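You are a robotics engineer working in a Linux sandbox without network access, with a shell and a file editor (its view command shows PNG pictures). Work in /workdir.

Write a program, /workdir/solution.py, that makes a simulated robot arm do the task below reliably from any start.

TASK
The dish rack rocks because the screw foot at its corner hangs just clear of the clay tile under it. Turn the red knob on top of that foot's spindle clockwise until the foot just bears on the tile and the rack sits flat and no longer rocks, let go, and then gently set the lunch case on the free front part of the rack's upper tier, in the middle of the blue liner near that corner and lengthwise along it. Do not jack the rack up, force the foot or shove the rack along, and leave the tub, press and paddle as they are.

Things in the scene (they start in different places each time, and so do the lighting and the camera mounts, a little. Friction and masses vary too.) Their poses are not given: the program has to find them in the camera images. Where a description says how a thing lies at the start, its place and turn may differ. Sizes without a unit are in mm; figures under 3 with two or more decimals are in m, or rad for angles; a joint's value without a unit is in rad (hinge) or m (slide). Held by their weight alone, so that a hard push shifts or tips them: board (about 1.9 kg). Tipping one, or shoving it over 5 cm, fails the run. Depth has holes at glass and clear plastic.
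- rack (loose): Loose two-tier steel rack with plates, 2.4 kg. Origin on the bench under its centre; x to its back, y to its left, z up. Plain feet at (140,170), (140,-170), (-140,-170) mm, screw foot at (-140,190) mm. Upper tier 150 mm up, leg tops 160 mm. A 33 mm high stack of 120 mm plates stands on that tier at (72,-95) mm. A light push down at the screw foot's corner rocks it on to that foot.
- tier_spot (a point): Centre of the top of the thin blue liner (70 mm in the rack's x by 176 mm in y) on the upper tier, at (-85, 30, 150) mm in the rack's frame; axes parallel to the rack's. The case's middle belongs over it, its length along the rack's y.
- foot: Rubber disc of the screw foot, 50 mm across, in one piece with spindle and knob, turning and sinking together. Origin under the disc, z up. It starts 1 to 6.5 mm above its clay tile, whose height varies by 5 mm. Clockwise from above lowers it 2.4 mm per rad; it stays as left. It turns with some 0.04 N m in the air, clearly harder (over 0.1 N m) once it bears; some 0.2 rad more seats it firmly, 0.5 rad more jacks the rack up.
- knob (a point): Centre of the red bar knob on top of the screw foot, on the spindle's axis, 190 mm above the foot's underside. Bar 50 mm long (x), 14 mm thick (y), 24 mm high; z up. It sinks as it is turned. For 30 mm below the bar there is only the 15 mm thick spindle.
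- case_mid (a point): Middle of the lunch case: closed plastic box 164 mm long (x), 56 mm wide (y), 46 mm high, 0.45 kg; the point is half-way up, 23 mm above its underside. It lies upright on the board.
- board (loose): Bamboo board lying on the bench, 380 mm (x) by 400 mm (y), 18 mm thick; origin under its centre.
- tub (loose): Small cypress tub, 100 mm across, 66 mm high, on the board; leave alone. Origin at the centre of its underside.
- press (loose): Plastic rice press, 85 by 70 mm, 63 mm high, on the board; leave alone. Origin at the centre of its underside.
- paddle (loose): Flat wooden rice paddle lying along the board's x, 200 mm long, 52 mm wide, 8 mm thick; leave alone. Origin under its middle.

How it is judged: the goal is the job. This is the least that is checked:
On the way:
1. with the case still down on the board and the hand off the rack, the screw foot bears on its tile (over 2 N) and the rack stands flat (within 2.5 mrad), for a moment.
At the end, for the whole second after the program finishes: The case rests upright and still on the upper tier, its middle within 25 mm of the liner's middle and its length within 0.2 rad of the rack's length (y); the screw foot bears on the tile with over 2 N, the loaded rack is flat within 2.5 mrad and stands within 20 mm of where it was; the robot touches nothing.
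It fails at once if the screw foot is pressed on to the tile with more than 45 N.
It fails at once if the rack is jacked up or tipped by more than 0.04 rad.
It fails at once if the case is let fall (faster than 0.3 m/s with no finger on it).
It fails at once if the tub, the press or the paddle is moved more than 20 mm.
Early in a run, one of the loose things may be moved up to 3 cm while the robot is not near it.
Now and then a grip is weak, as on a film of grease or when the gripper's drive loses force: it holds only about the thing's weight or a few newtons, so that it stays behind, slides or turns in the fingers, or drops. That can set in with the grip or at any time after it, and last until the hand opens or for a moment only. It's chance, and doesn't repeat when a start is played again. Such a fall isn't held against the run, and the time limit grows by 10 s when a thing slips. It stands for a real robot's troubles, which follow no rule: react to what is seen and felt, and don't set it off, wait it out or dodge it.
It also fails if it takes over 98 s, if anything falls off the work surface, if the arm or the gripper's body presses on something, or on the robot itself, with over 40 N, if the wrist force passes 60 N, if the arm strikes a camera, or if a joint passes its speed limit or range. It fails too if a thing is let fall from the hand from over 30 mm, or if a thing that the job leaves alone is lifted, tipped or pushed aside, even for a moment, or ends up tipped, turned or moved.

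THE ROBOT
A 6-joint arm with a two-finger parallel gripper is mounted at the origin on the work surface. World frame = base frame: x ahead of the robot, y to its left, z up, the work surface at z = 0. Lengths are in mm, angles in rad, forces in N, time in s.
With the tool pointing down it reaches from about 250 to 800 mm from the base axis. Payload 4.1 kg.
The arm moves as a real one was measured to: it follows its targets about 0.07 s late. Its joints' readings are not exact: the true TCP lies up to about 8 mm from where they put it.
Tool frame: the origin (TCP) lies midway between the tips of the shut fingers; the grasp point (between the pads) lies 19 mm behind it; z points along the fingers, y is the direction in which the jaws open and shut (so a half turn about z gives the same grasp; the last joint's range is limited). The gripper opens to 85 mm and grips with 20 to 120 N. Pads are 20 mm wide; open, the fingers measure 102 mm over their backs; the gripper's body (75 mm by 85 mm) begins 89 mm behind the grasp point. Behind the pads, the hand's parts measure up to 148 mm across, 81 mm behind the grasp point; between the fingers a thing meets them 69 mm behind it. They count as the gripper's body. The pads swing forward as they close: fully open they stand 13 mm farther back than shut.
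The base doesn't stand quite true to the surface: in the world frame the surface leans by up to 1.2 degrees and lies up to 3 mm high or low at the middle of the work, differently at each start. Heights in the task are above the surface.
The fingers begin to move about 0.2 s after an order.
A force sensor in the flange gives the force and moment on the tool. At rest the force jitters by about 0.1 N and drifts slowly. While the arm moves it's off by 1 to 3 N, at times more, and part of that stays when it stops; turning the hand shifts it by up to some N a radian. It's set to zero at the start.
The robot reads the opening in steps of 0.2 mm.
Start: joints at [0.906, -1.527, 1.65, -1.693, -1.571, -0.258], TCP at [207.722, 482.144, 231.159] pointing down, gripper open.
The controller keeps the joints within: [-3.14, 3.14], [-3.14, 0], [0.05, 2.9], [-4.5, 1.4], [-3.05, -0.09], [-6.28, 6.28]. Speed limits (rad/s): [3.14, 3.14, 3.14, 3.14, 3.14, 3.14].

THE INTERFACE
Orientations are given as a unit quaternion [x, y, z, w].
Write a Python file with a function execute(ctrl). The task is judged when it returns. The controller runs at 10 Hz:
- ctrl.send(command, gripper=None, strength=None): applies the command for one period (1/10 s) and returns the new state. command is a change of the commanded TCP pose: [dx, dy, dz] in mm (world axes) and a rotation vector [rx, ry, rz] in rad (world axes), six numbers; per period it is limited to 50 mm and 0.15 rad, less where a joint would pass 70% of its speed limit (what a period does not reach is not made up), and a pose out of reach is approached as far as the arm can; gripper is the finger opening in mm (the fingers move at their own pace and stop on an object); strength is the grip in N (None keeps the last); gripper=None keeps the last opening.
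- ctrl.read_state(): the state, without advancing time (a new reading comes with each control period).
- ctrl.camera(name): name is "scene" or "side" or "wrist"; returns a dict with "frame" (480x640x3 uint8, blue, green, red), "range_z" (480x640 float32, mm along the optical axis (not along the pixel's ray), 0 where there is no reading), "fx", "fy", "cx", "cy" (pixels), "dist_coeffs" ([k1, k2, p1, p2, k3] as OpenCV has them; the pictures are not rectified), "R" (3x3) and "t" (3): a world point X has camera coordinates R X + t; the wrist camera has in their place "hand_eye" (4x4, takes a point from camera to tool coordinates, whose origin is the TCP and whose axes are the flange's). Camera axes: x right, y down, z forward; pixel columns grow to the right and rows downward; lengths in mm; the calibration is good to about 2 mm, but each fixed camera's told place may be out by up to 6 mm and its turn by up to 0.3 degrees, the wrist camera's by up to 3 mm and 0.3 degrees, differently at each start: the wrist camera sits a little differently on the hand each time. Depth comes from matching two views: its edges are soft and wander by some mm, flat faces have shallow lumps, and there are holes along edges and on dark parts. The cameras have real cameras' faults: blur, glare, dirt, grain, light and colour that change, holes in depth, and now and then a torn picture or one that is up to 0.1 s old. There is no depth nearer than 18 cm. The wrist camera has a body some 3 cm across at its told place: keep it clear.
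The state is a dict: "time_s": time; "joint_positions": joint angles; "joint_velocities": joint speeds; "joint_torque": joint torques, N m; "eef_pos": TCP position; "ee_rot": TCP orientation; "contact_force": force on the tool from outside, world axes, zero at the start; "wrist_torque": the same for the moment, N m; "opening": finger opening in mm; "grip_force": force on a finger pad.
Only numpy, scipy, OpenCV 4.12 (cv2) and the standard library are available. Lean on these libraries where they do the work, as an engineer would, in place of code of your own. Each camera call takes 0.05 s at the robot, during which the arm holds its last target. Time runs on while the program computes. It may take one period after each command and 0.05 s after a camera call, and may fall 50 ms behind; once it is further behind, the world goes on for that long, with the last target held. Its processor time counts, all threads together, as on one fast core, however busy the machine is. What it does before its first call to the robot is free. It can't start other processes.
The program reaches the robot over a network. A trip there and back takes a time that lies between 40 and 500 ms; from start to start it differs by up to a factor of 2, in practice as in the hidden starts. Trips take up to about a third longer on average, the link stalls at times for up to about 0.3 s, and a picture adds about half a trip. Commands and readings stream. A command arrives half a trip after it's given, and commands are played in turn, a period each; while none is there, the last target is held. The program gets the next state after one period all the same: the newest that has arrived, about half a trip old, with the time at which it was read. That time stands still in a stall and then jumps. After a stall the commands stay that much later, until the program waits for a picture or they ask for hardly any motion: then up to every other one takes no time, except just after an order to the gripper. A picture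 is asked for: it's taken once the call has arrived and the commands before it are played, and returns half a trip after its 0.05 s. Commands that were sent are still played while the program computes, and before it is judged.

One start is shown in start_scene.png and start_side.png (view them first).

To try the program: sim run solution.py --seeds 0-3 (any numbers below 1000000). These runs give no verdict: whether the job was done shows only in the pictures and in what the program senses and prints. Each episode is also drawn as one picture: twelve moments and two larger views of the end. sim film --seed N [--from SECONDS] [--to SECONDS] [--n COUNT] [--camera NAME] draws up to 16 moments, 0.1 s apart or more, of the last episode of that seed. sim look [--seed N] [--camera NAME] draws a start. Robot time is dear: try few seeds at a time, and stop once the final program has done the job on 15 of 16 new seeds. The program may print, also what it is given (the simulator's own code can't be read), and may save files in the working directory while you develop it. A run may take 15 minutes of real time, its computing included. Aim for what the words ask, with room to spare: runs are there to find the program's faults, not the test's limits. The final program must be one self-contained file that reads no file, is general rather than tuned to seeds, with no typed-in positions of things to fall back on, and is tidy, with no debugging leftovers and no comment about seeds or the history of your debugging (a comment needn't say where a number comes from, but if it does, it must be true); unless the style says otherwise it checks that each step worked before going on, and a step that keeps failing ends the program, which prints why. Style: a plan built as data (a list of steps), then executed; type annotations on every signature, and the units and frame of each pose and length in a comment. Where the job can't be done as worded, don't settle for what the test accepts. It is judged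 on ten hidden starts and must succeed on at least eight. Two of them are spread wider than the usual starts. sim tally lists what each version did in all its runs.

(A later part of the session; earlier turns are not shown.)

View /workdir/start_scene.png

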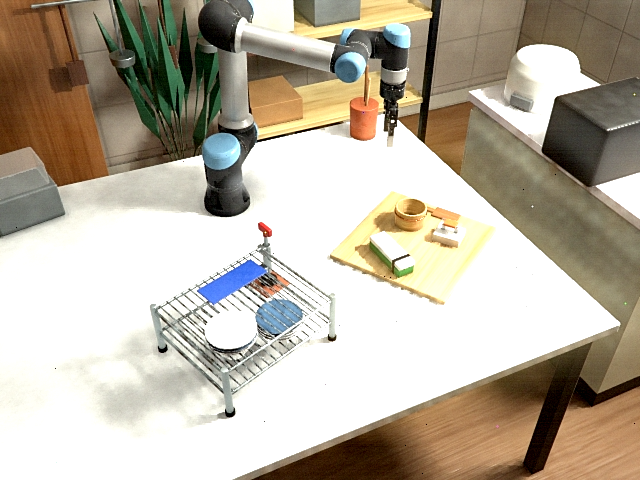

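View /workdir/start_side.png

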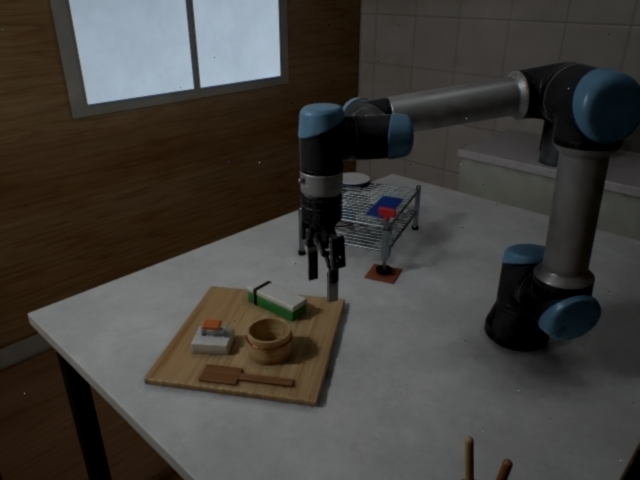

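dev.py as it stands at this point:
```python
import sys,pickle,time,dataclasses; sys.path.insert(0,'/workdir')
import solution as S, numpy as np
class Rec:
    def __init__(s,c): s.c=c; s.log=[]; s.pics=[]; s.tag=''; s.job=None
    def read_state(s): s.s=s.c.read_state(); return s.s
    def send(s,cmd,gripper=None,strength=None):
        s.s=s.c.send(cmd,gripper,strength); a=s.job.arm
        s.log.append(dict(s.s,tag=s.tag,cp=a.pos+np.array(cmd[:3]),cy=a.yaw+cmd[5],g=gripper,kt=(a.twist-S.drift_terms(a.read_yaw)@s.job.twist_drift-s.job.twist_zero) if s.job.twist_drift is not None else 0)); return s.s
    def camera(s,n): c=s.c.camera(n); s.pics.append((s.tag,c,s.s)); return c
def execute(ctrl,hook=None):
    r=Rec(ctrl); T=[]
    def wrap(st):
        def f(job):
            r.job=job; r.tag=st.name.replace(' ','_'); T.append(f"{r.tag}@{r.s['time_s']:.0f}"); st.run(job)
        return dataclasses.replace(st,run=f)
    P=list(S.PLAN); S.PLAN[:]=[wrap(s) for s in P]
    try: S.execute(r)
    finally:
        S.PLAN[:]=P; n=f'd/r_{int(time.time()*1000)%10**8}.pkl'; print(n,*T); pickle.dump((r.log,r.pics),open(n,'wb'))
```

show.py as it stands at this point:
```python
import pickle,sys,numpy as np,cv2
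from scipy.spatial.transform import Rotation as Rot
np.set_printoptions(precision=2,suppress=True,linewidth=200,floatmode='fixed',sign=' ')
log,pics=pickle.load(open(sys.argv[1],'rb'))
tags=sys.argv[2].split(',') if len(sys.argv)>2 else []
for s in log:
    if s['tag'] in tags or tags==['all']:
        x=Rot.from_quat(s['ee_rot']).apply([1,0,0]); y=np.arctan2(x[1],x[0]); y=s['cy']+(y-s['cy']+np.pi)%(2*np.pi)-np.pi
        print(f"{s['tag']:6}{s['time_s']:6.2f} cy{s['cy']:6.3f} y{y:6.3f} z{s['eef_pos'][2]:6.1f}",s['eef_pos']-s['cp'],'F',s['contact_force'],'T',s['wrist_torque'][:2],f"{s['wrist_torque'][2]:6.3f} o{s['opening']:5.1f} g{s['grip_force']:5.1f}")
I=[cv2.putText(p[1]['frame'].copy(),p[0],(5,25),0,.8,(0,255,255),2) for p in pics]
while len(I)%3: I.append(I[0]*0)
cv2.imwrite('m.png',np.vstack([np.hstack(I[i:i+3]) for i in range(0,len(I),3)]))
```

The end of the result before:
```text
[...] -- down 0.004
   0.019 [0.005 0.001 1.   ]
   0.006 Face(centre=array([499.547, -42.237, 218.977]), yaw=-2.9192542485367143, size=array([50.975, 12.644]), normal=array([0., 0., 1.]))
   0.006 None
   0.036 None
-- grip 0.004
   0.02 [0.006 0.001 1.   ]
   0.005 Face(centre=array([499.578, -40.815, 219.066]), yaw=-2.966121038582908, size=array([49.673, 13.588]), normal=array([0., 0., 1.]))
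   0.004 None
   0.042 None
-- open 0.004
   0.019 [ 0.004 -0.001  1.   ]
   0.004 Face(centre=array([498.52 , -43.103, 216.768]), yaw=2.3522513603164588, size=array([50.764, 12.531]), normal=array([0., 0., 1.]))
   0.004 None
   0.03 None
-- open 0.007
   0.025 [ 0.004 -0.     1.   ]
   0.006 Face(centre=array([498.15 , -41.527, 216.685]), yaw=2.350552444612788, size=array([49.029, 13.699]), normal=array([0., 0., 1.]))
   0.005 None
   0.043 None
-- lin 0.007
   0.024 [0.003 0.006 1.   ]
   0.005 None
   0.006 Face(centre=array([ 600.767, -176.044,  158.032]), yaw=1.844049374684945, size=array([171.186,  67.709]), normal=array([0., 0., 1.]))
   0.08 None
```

```bash
cd /workdir; sim run dev.py --seeds 1-3
```

```text
seed 1: ran (36.73 s)
  peaks (forces smoothed over 0.04 s; joint_speed as a share of its limit): {'wrist_N': 16.45, 'joint_speed': 0.43}
  printed:
    foot seated after 1.02 rad: 0.20 N m, 0.06 N m in the air
    the case lies 1.7 mm and 0.002 rad off the liner's middle
    done after 35.2 s
    d/r_17768919.pkl survey@0 find_spindle@0 grip_knob@7 seat_foot@10 find_liner@15 find_case@17 grip_case@19 carry_case@24 set_case_down@29 check_case@34
seed 2: ran (45.17 s)
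  peaks (forces smoothed over 0.04 s; joint_speed as a share of its limit): {'wrist_N': 12.23, 'joint_speed': 0.53}
  printed:
    foot seated after 2.42 rad: 0.17 N m, 0.05 N m in the air
    the case lies 5.0 mm and 0.002 rad off the liner's middle
    done after 43.7 s
    d/r_17772682.pkl survey@0 find_spindle@0 grip_knob@6 seat_foot@10 find_liner@21 find_case@23 grip_case@26 carry_case@31 set_case_down@36 check_case@42
seed 3: ran (41.51 s)
  peaks (forces smoothed over 0.04 s; joint_speed as a share of its limit): {'wrist_N': 17.22, 'joint_speed': 0.43}
  printed:
    foot seated after 1.79 rad: 0.20 N m, 0.04 N m in the air
    the case lies 3.8 mm and 0.000 rad off the liner's middle
    done after 39.9 s
    d/r_17769674.pkl survey@0 find_spindle@0 grip_knob@7 seat_foot@10 find_liner@19 find_case@21 grip_case@23 carry_case@28 set_case_down@33 check_case@39
seed 1 drawn, picture: /workdir/pics/film_7_1.png
seed 2 drawn, picture: /workdir/pics/film_7_2.png
seed 3 drawn, picture: /workdir/pics/film_7_3.png
3 run
```

View /workdir/pics/film_7_2.png

```bash
cd /workdir; sed -i "s/ g{s\['grip_force'\]:5.1f}/ g{s['grip_force']:5.1f} kt{s.get('kt',0):6.3f} u{s['eef_pos'][2]-2.4*y:7.2f}/" show.py; python3 show.py d/r_17772682.pkl seat_foot | awk 'NR<8||NR%6==0||NR>88'; python3 show.py d/r_17769674.pkl seat_foot | tail -28;  python3 show.py d/r_17769674.pkl set_case_down | awk 'NR<8||NR%4==0||NR>38'
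```

View /workdir/m.png

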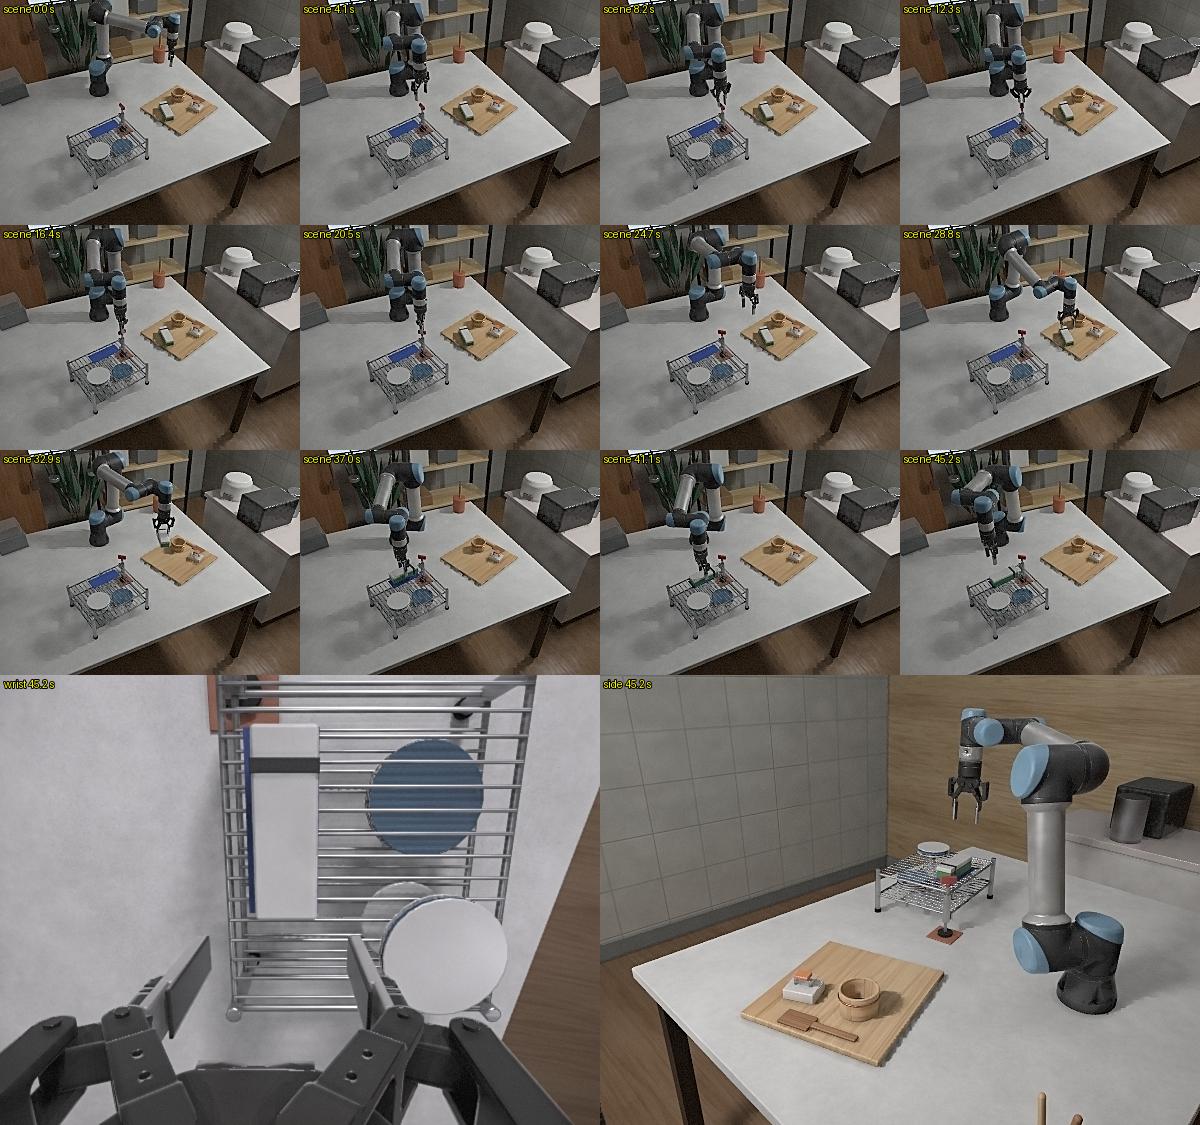

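```text
seat_foot  9.74 cy 3.315 y 3.314 z 198.0 [ 0.01 -0.10  0.06] F [-1.75  0.82  0.90] T [-0.28  0.12] -0.017 o 11.6 g 32.6 kt-0.043 u 190.03
seat_foot  9.84 cy 3.290 y 3.314 z 198.0 [ 0.01 -0.08  0.09] F [-1.97  0.56  1.07] T [-0.29  0.12] -0.021 o 11.6 g 32.6 kt-0.033 u 190.03
seat_foot  9.94 cy 3.265 y 3.309 z 198.0 [ 0.01 -0.08  0.12] F [-2.03  0.37  0.97] T [-0.29  0.11]  0.062 o 11.6 g 32.6 kt-0.037 u 190.04
seat_foot 10.04 cy 3.240 y 3.286 z 197.9 [ 0.01 -0.09  0.12] F [-2.00  1.52  1.45] T [-0.31  0.10]  0.062 o 11.6 g 32.6 kt 0.046 u 190.06
seat_foot 10.13 cy 3.215 y 3.263 z 197.9 [ 0.01 -0.08  0.13] F [-1.48  0.62  0.70] T [-0.32  0.08]  0.055 o 11.6 g 32.6 kt 0.047 u 190.08
seat_foot 10.24 cy 3.190 y 3.236 z 197.9 [ 0.01 -0.09  0.12] F [-1.66  0.49  0.96] T [-0.34  0.04]  0.063 o 11.6 g 32.6 kt 0.039 u 190.10
seat_foot 10.34 cy 3.165 y 3.211 z 197.8 [ 0.02 -0.09  0.12] F [-1.53  0.96  0.94] T [-0.36  0.02]  0.064 o 11.6 g 32.6 kt 0.049 u 190.13
seat_foot 10.84 cy 3.040 y 3.086 z 197.6 [ 0.02 -0.09  0.12] F [-1.22  0.37  0.19] T [-0.36 -0.04]  0.060 o 11.6 g 32.6 kt 0.041 u 190.23
seat_foot 11.43 cy 2.890 y 2.938 z 197.3 [-0.01 -0.07  0.06] F [-0.62  1.62 -0.40] T [-0.33 -0.12]  0.063 o 11.6 g 32.5 kt 0.041 u 190.25
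seat_foot 12.04 cy 2.740 y 2.786 z 196.9 [-0.02 -0.06  0.03] F [-0.15  0.66 -1.26] T [-0.32 -0.14]  0.053 o 11.6 g 32.4 kt 0.051 u 190.26
seat_foot 12.63 cy 2.590 y 2.638 z 196.6 [-0.01 -0.06  0.03] F [-0.19  0.16 -1.23] T [-0.31 -0.16]  0.059 o 11.6 g 32.4 kt 0.048 u 190.26
seat_foot 13.24 cy 2.440 y 2.486 z 196.2 [-0.02 -0.05  0.01] F [-0.20  0.86 -1.80] T [-0.30 -0.17]  0.065 o 11.6 g 32.4 kt 0.053 u 190.26
seat_foot 13.85 cy 2.290 y 2.334 z 195.9 [-0.02 -0.05  0.00] F [ 0.45  0.05 -1.67] T [-0.29 -0.15]  0.049 o 11.6 g 32.4 kt 0.047 u 190.25
seat_foot 14.44 cy 2.140 y 2.186 z 195.5 [-0.03 -0.05  0.01] F [ 0.58  0.50 -1.04] T [-0.28 -0.14]  0.060 o 11.6 g 32.4 kt 0.066 u 190.26
seat_foot 15.03 cy 1.990 y 2.038 z 195.1 [-0.03 -0.04  0.01] F [ 0.11  0.17 -1.21] T [-0.26 -0.14]  0.057 o 11.6 g 32.4 kt 0.052 u 190.25
seat_foot 15.64 cy 1.840 y 1.886 z 194.8 [-0.03 -0.04  0.01] F [ 0.24  0.30 -0.90] T [-0.25 -0.12]  0.055 o 11.6 g 32.4 kt 0.055 u 190.25
seat_foot 16.25 cy 1.690 y 1.734 z 194.4 [-0.04 -0.04  0.01] F [ 0.57 -0.06 -1.29] T [-0.24 -0.08]  0.055 o 11.6 g 32.4 kt 0.054 u 190.26
seat_foot 16.79 cy 1.540 y 1.599 z 194.1 [-0.04 -0.02  0.04] F [ 0.26 -0.53 -1.57] T [-0.20 -0.07]  0.057 o 11.6 g 32.4 kt 0.056 u 190.25
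seat_foot 17.44 cy 1.400 y 1.443 z 193.7 [-0.04 -0.02  0.00] F [ 0.03 -0.36 -2.20] T [-0.21 -0.05]  0.043 o 11.6 g 32.4 kt 0.058 u 190.25
seat_foot 18.04 cy 1.250 y 1.298 z 193.4 [-0.05 -0.01  0.01] F [-0.17 -1.03 -0.99] T [-0.17 -0.04]  0.036 o 11.6 g 32.4 kt 0.048 u 190.25
seat_foot 18.54 cy 1.125 y 1.173 z 193.1 [-0.04 -0.01  0.01] F [-0.11 -0.20 -1.46] T [-0.14 -0.02]  0.037 o 11.6 g 32.4 kt 0.059 u 190.25
seat_foot 18.64 cy 1.100 y 1.148 z 193.0 [-0.04 -0.01  0.01] F [ 0.09 -0.01 -1.08] T [-0.13 -0.03]  0.031 o 11.6 g 32.4 kt 0.047 u 190.25
seat_foot 18.74 cy 1.075 y 1.123 z 192.9 [-0.05 -0.01  0.01] F [ 0.38  0.28 -1.07] T [-0.13 -0.03]  0.039 o 11.6 g 32.4 kt 0.042 u 190.25
seat_foot 18.84 cy 1.050 y 1.098 z 192.9 [-0.05 -0.00  0.02] F [ 0.58 -0.20 -1.35] T [-0.13 -0.02]  0.041 o 11.6 g 32.4 kt 0.050 u 190.25
seat_foot 18.95 cy 1.025 y 1.071 z 192.8 [-0.04 -0.00  0.01] F [ 0.11  0.27 -1.35] T [-0.12 -0.02]  0.037 o 11.6 g 32.4 kt 0.052 u 190.25
seat_foot 18.97 cy 1.000 y 1.067 z 192.8 [-0.04 -0.00  0.06] F [ 0.04  0.31 -1.37] T [-0.13 -0.02]  0.037 o 11.6 g 32.4 kt 0.049 u 190.25
seat_foot 19.14 cy 0.987 y 1.028 z 192.7 [-0.04 -0.00 -0.01] F [-0.29 -0.63 -1.30] T [-0.12 -0.00]  0.023 o 11.6 g 32.4 kt 0.049 u 190.25
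seat_foot 19.24 cy 0.962 y 1.021 z 192.7 [-0.04 -0.01  0.05] F [-0.50 -0.80 -0.45] T [-0.12  0.03]  0.049 o 11.6 g 32.5 kt 0.035 u 190.26
seat_foot 19.34 cy 0.941 y 1.000 z 192.7 [-0.03 -0.01  0.08] F [-0.26 -0.71 -0.15] T [-0.12  0.08]  0.085 o 11.6 g 32.5 kt 0.061 u 190.29
seat_foot 19.44 cy 0.920 y 0.984 z 192.7 [-0.02 -0.01  0.12] F [-0.02 -0.66 -0.19] T [-0.11  0.13]  0.119 o 11.6 g 32.6 kt 0.097 u 190.32
seat_foot 19.54 cy 0.904 y 0.961 z 192.7 [-0.01 -0.01  0.13] F [-0.68 -0.04  0.82] T [-0.09  0.18]  0.170 o 11.6 g 32.7 kt 0.130 u 190.36
seat_foot 19.64 cy 0.890 y 0.940 z 192.7 [ 0.01 -0.01  0.14] F [-0.95 -0.59  1.29] T [-0.06  0.22]  0.178 o 11.6 g 32.7 kt 0.180 u 190.41
seat_foot 19.74 cy 0.890 y 0.920 z 192.7 [ 0.02 -0.01  0.11] F [-1.23 -0.52  1.96] T [-0.05  0.23]  0.166 o 11.6 g 32.8 kt 0.188 u 190.45
seat_foot 19.83 cy 0.890 y 0.905 z 192.7 [ 0.02 -0.00  0.08] F [-0.99 -0.59  2.10] T [-0.03  0.23]  0.174 o 11.6 g 32.8 kt 0.176 u 190.49
seat_foot 19.94 cy 0.890 y 0.892 z 192.7 [ 0.02  0.00  0.05] F [-0.71  0.12  1.47] T [-0.03  0.20]  0.163 o 11.6 g 32.8 kt 0.184 u 190.52
seat_foot 20.04 cy 0.890 y 0.891 z 192.7 [ 0.02  0.00  0.06] F [-0.52 -0.30  1.17] T [-0.04  0.16]  0.161 o 11.6 g 32.7 kt 0.174 u 190.53
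seat_foot 20.15 cy 0.890 y 0.890 z 192.7 [ 0.01  0.00  0.06] F [-0.41 -0.30  0.68] T [-0.04  0.13]  0.170 o 11.6 g 32.7 kt 0.172 u 190.53
seat_foot 20.23 cy 0.890 y 0.890 z 192.7 [ 0.01  0.00  0.06] F [-0.32  0.02  0.89] T [-0.04  0.14]  0.168 o 11.6 g 32.7 kt 0.182 u 190.53
seat_foot 20.34 cy 0.890 y 0.890 z 192.7 [ 0.01  0.00  0.06] F [-0.64 -0.74  0.87] T [-0.04  0.14]  0.172 o 11.6 g 32.7 kt 0.180 u 190.53
seat_foot 20.44 cy 0.890 y 0.890 z 192.7 [ 0.01  0.00  0.07] F [-0.64 -0.30  1.12] T [-0.04  0.13]  0.175 o 11.6 g 32.7 kt 0.184 u 190.54
seat_foot 20.54 cy 0.890 y 0.890 z 192.7 [ 0.01  0.00  0.07] F [-0.15 -0.32  0.78] T [-0.04  0.14]  0.161 o 11.6 g 32.7 kt 0.187 u 190.54
seat_foot 20.64 cy 0.890 y 0.890 z 192.5 [-0.06  0.03 -0.08] F [ 0.02 -0.41 -0.00] T [-0.04  0.01]  0.001 o 20.0 g  0.0 kt 0.173 u 190.39
seat_foot 20.74 cy 0.890 y 0.890 z 192.6 [ 0.00  0.01 -0.00] F [-0.27 -0.41  0.25] T [-0.05 -0.01] -0.009 o 34.7 g  0.0 kt 0.015 u 190.47
seat_foot 20.84 cy 0.890 y 0.890 z 192.6 [ 0.00 -0.00  0.00] F [ 0.07 -0.52 -0.05] T [-0.04  0.02] -0.005 o 36.1 g  0.0 kt 0.005 u 190.48
seat_foot 20.93 cy 0.890 y 0.890 z 192.6 [ 0.00 -0.00  0.00] F [ 0.25 -0.11 -0.04] T [-0.04  0.01] -0.009 o 36.1 g  0.0 kt 0.008 u 190.48
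seat_foot 21.04 cy 0.890 y 0.890 z 192.6 [-0.00  0.00  0.00] F [-0.08 -0.17 -0.01] T [-0.04  0.02] -0.010 o 36.1 g  0.0 kt 0.005 u 190.47
seat_foot 16.12 cy 1.214 y 1.270 z 193.7 [-0.06 -0.01  0.03] F [-0.56 -0.83 -1.56] T [-0.17  0.11]  0.046 o 11.6 g 32.6 kt 0.044 u 190.65
seat_foot 16.24 cy 1.190 y 1.242 z 193.6 [-0.06 -0.01  0.02] F [-0.07 -0.47 -0.96] T [-0.14  0.12]  0.038 o 11.6 g 32.5 kt 0.046 u 190.65
seat_foot 16.33 cy 1.165 y 1.220 z 193.6 [-0.06 -0.02  0.03] F [-0.18 -0.67 -1.18] T [-0.16  0.09]  0.038 o 11.6 g 32.5 kt 0.038 u 190.65
seat_foot 16.43 cy 1.140 y 1.199 z 193.5 [-0.06 -0.01  0.04] F [-1.23 -0.85 -1.39] T [-0.14  0.12]  0.048 o 11.6 g 32.5 kt 0.040 u 190.65
seat_foot 16.54 cy 1.118 y 1.170 z 193.5 [-0.06 -0.01  0.02] F [-0.77 -0.62 -1.15] T [-0.15  0.11]  0.041 o 11.6 g 32.5 kt 0.049 u 190.65
seat_foot 16.64 cy 1.093 y 1.145 z 193.4 [-0.06 -0.01  0.02] F [-1.15 -0.08 -0.76] T [-0.13  0.13]  0.030 o 11.6 g 32.5 kt 0.043 u 190.64
seat_foot 16.74 cy 1.068 y 1.123 z 193.3 [-0.06 -0.01  0.02] F [-0.43 -0.90 -1.36] T [-0.13  0.12]  0.040 o 11.6 g 32.5 kt 0.031 u 190.64
seat_foot 16.84 cy 1.043 y 1.099 z 193.3 [-0.06 -0.00  0.03] F [-0.08  0.11 -1.67] T [-0.13  0.12]  0.042 o 11.6 g 32.5 kt 0.041 u 190.64
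seat_foot 16.94 cy 1.018 y 1.074 z 193.2 [-0.06 -0.01  0.03] F [-1.00  0.71 -1.06] T [-0.12  0.13]  0.039 o 11.6 g 32.5 kt 0.043 u 190.65
seat_foot 17.03 cy 0.993 y 1.051 z 193.2 [-0.06 -0.01  0.03] F [-0.19 -0.06 -0.69] T [-0.12  0.12]  0.034 o 11.6 g 32.5 kt 0.040 u 190.64
seat_foot 17.14 cy 0.970 y 1.024 z 193.1 [-0.05 -0.01  0.06] F [-0.37  0.27 -0.84] T [-0.10  0.22]  0.104 o 11.6 g 32.6 kt 0.035 u 190.68
seat_foot 17.23 cy 0.945 y 1.003 z 193.1 [-0.05 -0.02  0.10] F [-0.39 -0.33  0.34] T [-0.10  0.27]  0.135 o 11.6 g 32.7 kt 0.105 u 190.72
seat_foot 17.32 cy 0.923 y 0.979 z 193.1 [-0.03 -0.03  0.14] F [-0.56 -0.85  0.89] T [-0.10  0.35]  0.194 o 11.6 g 32.8 kt 0.136 u 190.77
seat_foot 17.44 cy 0.913 y 0.951 z 193.1 [-0.01 -0.02  0.13] F [-1.49 -0.21  1.70] T [-0.07  0.36]  0.179 o 11.6 g 32.8 kt 0.194 u 190.83
seat_foot 17.52 cy 0.913 y 0.931 z 193.1 [-0.00 -0.02  0.10] F [-1.01 -0.37  1.19] T [-0.05  0.37]  0.183 o 11.6 g 32.9 kt 0.179 u 190.87
seat_foot 17.63 cy 0.913 y 0.917 z 193.1 [ 0.00 -0.02  0.07] F [-0.52 -0.75  1.84] T [-0.05  0.36]  0.181 o 11.6 g 32.9 kt 0.182 u 190.91
seat_foot 17.74 cy 0.913 y 0.914 z 193.1 [-0.01 -0.02  0.07] F [-1.00  0.25  1.22] T [-0.07  0.30]  0.189 o 11.6 g 32.9 kt 0.181 u 190.91
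seat_foot 17.84 cy 0.913 y 0.914 z 193.1 [-0.02 -0.02  0.07] F [-0.40 -0.30  1.12] T [-0.08  0.27]  0.183 o 11.6 g 32.8 kt 0.189 u 190.92
seat_foot 17.93 cy 0.913 y 0.914 z 193.1 [-0.01 -0.01  0.08] F [-0.25 -0.06  1.20] T [-0.07  0.27]  0.189 o 11.6 g 32.8 kt 0.184 u 190.92
seat_foot 18.04 cy 0.913 y 0.914 z 193.1 [-0.01 -0.01  0.08] F [-0.54 -0.47  1.00] T [-0.07  0.26]  0.192 o 11.6 g 32.8 kt 0.190 u 190.92
seat_foot 18.12 cy 0.913 y 0.914 z 193.1 [-0.01 -0.01  0.08] F [-0.75 -0.24  1.02] T [-0.09  0.27]  0.177 o 11.6 g 32.8 kt 0.192 u 190.92
seat_foot 18.22 cy 0.913 y 0.914 z 193.1 [-0.01 -0.01  0.07] F [-0.32 -0.48  1.20] T [-0.08  0.27]  0.173 o 11.6 g 32.8 kt 0.178 u 190.91
seat_foot 18.32 cy 0.913 y 0.914 z 193.0 [-0.09  0.02 -0.03] F [ 0.21 -0.14 -2.85] T [-0.10  0.12]  0.017 o 14.2 g  1.5 kt 0.174 u 190.81
seat_foot 18.43 cy 0.913 y 0.914 z 193.0 [ 0.00 -0.00 -0.01] F [ 0.60 -0.38  0.19] T [-0.03  0.04] -0.014 o 30.1 g  0.0 kt 0.019 u 190.84
seat_foot 18.54 cy 0.913 y 0.914 z 193.0 [ 0.00  0.01 -0.00] F [ 0.10 -0.52  0.09] T [-0.05  0.05] -0.008 o 35.9 g  0.0 kt-0.013 u 190.84
seat_foot 18.64 cy 0.913 y 0.914 z 193.0 [ 0.00 -0.00 -0.00] F [ 0.38 -0.65 -0.07] T [-0.04  0.03] -0.013 o 36.1 g  0.0 kt-0.006 u 190.84
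seat_foot 18.73 cy 0.913 y 0.914 z 193.0 [ 0.00 -0.00 -0.00] F [ 0.73 -0.26  0.13] T [-0.03  0.04] -0.010 o 36.1 g  0.0 kt-0.013 u 190.84
seat_foot 18.84 cy 0.913 y 0.914 z 193.0 [ 0.00 -0.00 -0.00] F [ 0.27 -0.38  0.05] T [-0.03  0.02] -0.006 o 36.1 g  0.0 kt-0.010 u 190.84
set_case_down 33.13 cy 1.160 y 1.160 z 193.7 [-0.17  0.14 -0.41] F [ 0.54  0.51 -3.79] T [-0.04  0.03]  0.007 o 53.2 g 63.6 kt-0.013 u 190.90
set_case_down 33.24 cy 1.160 y 1.160 z 193.7 [-0.17  0.14 -0.40] F [ 0.10  0.34 -3.57] T [-0.04  0.04]  0.005 o 53.2 g 63.6 kt 0.005 u 190.91
set_case_down 33.34 cy 1.160 y 1.160 z 193.7 [-0.17  0.13 -0.39] F [ 0.12  0.52 -3.82] T [-0.05  0.04] -0.014 o 53.2 g 63.6 kt 0.004 u 190.92
set_case_down 33.44 cy 1.160 y 1.160 z 193.7 [-0.20  0.13  0.51] F [ 0.05  0.34 -4.11] T [-0.03  0.04] -0.010 o 53.2 g 63.6 kt-0.015 u 190.92
set_case_down 33.53 cy 1.160 y 1.160 z 193.4 [-0.19  0.11  1.07] F [ 0.21  0.02 -3.53] T [-0.03  0.04] -0.009 o 53.2 g 63.6 kt-0.012 u 190.59
set_case_down 33.64 cy 1.160 y 1.160 z 192.4 [-0.21  0.13  0.83] F [ 0.22  0.63 -3.82] T [-0.05  0.03] -0.007 o 53.2 g 63.6 kt-0.011 u 189.60
set_case_down 33.74 cy 1.160 y 1.160 z 191.6 [-0.21  0.13  0.90] F [ 0.27  0.58 -3.87] T [-0.03  0.05] -0.002 o 53.2 g 63.6 kt-0.009 u 188.77
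set_case_down 33.83 cy 1.160 y 1.160 z 190.8 [-0.21  0.13  1.06] F [ 0.18  0.40 -3.81] T [-0.04  0.04]  0.009 o 53.2 g 63.6 kt-0.004 u 188.03
set_case_down 34.23 cy 1.160 y 1.160 z 187.4 [-0.21  0.13  0.92] F [ 0.30  0.16 -3.77] T [-0.04  0.03]  0.002 o 53.2 g 63.6 kt-0.004 u 184.59
set_case_down 34.64 cy 1.160 y 1.160 z 184.0 [-0.21  0.13  0.94] F [ 0.33 -0.07 -4.26] T [-0.05  0.05] -0.005 o 53.2 g 63.6 kt-0.004 u 181.24
set_case_down 35.03 cy 1.160 y 1.160 z 180.7 [-0.22  0.14  0.94] F [ 0.08 -0.16 -4.62] T [-0.06  0.04] -0.002 o 53.2 g 63.6 kt-0.003 u 177.87
set_case_down 35.43 cy 1.160 y 1.160 z 177.3 [-0.22  0.13  1.01] F [-0.23 -0.07 -4.02] T [-0.05  0.04]  0.005 o 53.2 g 63.6 kt-0.002 u 174.47
set_case_down 35.84 cy 1.160 y 1.160 z 173.8 [-0.21  0.14  0.77] F [ 0.11 -0.28 -3.83] T [-0.04  0.04] -0.010 o 53.2 g 63.6 kt-0.020 u 171.05
set_case_down 36.23 cy 1.160 y 1.160 z 170.6 [-0.23  0.14  0.97] F [-0.06 -0.16 -3.96] T [-0.04  0.05] -0.003 o 53.2 g 63.6 kt-0.006 u 167.80
set_case_down 36.63 cy 1.160 y 1.160 z 167.5 [-0.21  0.16 -0.03] F [ 0.40 -0.13 -3.75] T [-0.04  0.05] -0.009 o 53.2 g 63.6 kt-0.001 u 164.76
set_case_down 36.94 cy 1.160 y 1.160 z 166.7 [-0.20  0.14  0.15] F [ 0.47 -0.17 -3.93] T [-0.04  0.04]  0.008 o 53.2 g 63.6 kt 0.004 u 163.89
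set_case_down 36.95 cy 1.160 y 1.160 z 166.6 [-0.20  0.14  0.47] F [ 0.18 -0.03 -4.23] T [-0.05  0.04] -0.011 o 53.2 g 63.6 kt 0.007 u 163.86
set_case_down 37.14 cy 1.160 y 1.160 z 166.1 [-0.21  0.15  0.10] F [ 0.47 -0.29 -4.31] T [-0.04  0.03] -0.004 o 53.2 g 63.6 kt-0.013 u 163.35
set_case_down 37.23 cy 1.160 y 1.160 z 166.1 [-0.20  0.14  0.44] F [ 0.08  0.09 -4.11] T [-0.03  0.04] -0.003 o 53.2 g 63.6 kt-0.006 u 163.33
set_case_down 37.34 cy 1.160 y 1.160 z 165.8 [-0.18  0.13  0.25] F [ 0.16 -0.10 -3.47] T [-0.04  0.04]  0.002 o 53.2 g 63.6 kt-0.005 u 162.97
set_case_down 37.44 cy 1.160 y 1.160 z 165.3 [-0.19  0.14  0.19] F [ 0.30 -0.07 -2.73] T [-0.04  0.08] -0.008 o 53.2 g 63.6 kt 0.000 u 162.56
set_case_down 37.52 cy 1.160 y 1.160 z 165.2 [-0.18  0.12  0.44] F [ 0.34  0.11 -2.39] T [-0.04  0.17] -0.027 o 53.2 g 63.7 kt-0.010 u 162.46
set_case_down 37.63 cy 1.160 y 1.160 z 165.0 [-0.15  0.08  0.34] F [-0.08  0.28 -1.29] T [-0.01  0.22] -0.044 o 53.2 g 63.8 kt-0.029 u 162.19
set_case_down 37.74 cy 1.160 y 1.160 z 164.8 [-0.09  0.05  0.42] F [-0.58  0.88  1.72] T [ 0.11  0.51] -0.056 o 53.2 g 64.1 kt-0.047 u 161.99
set_case_down 37.84 cy 1.160 y 1.160 z 164.8 [-0.06  0.00  0.59] F [-1.23  1.16  3.96] T [ 0.22  0.71] -0.050 o 53.2 g 64.3 kt-0.065 u 161.97
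set_case_down 37.94 cy 1.160 y 1.160 z 164.7 [-0.01 -0.04  0.59] F [-1.92  1.56  6.62] T [ 0.39  0.99] -0.032 o 53.2 g 64.6 kt-0.063 u 161.92
set_case_down 38.04 cy 1.160 y 1.160 z 164.7 [ 0.03 -0.07  0.57] F [-2.13  1.75  8.57] T [ 0.48  1.14] -0.035 o 53.2 g 64.7 kt-0.052 u 161.91
set_case_down 38.12 cy 1.160 y 1.160 z 164.7 [ 0.05 -0.08  0.28] F [-2.14  1.91  8.55] T [ 0.48  1.18] -0.025 o 53.2 g 64.7 kt-0.059 u 161.91
set_case_down 38.23 cy 1.160 y 1.160 z 164.7 [ 0.04 -0.08  0.28] F [-2.02  1.58  7.66] T [ 0.40  1.09] -0.029 o 53.2 g 64.7 kt-0.049 u 161.92
set_case_down 38.34 cy 1.160 y 1.160 z 164.8 [ 0.02 -0.07  0.33] F [-1.16  0.71  4.22] T [ 0.11  0.64] -0.029 o 53.2 g 64.3 kt-0.050 u 161.97
set_case_down 38.44 cy 1.160 y 1.160 z 164.7 [ 0.02 -0.07  0.33] F [-1.10  0.65  4.75] T [ 0.13  0.67] -0.028 o 53.2 g 64.3 kt-0.038 u 161.96
set_case_down 38.54 cy 1.160 y 1.160 z 164.5 [-0.03  0.01  0.04] F [ 0.11 -0.08  0.03] T [-0.04  0.03]  0.011 o 60.4 g  0.0 kt-0.038 u 161.68
set_case_down 38.63 cy 1.160 y 1.160 z 164.4 [ 0.00  0.00  0.01] F [-0.05 -0.25  0.27] T [-0.03  0.04] -0.005 o 73.2 g  0.0 kt 0.009 u 161.65
```

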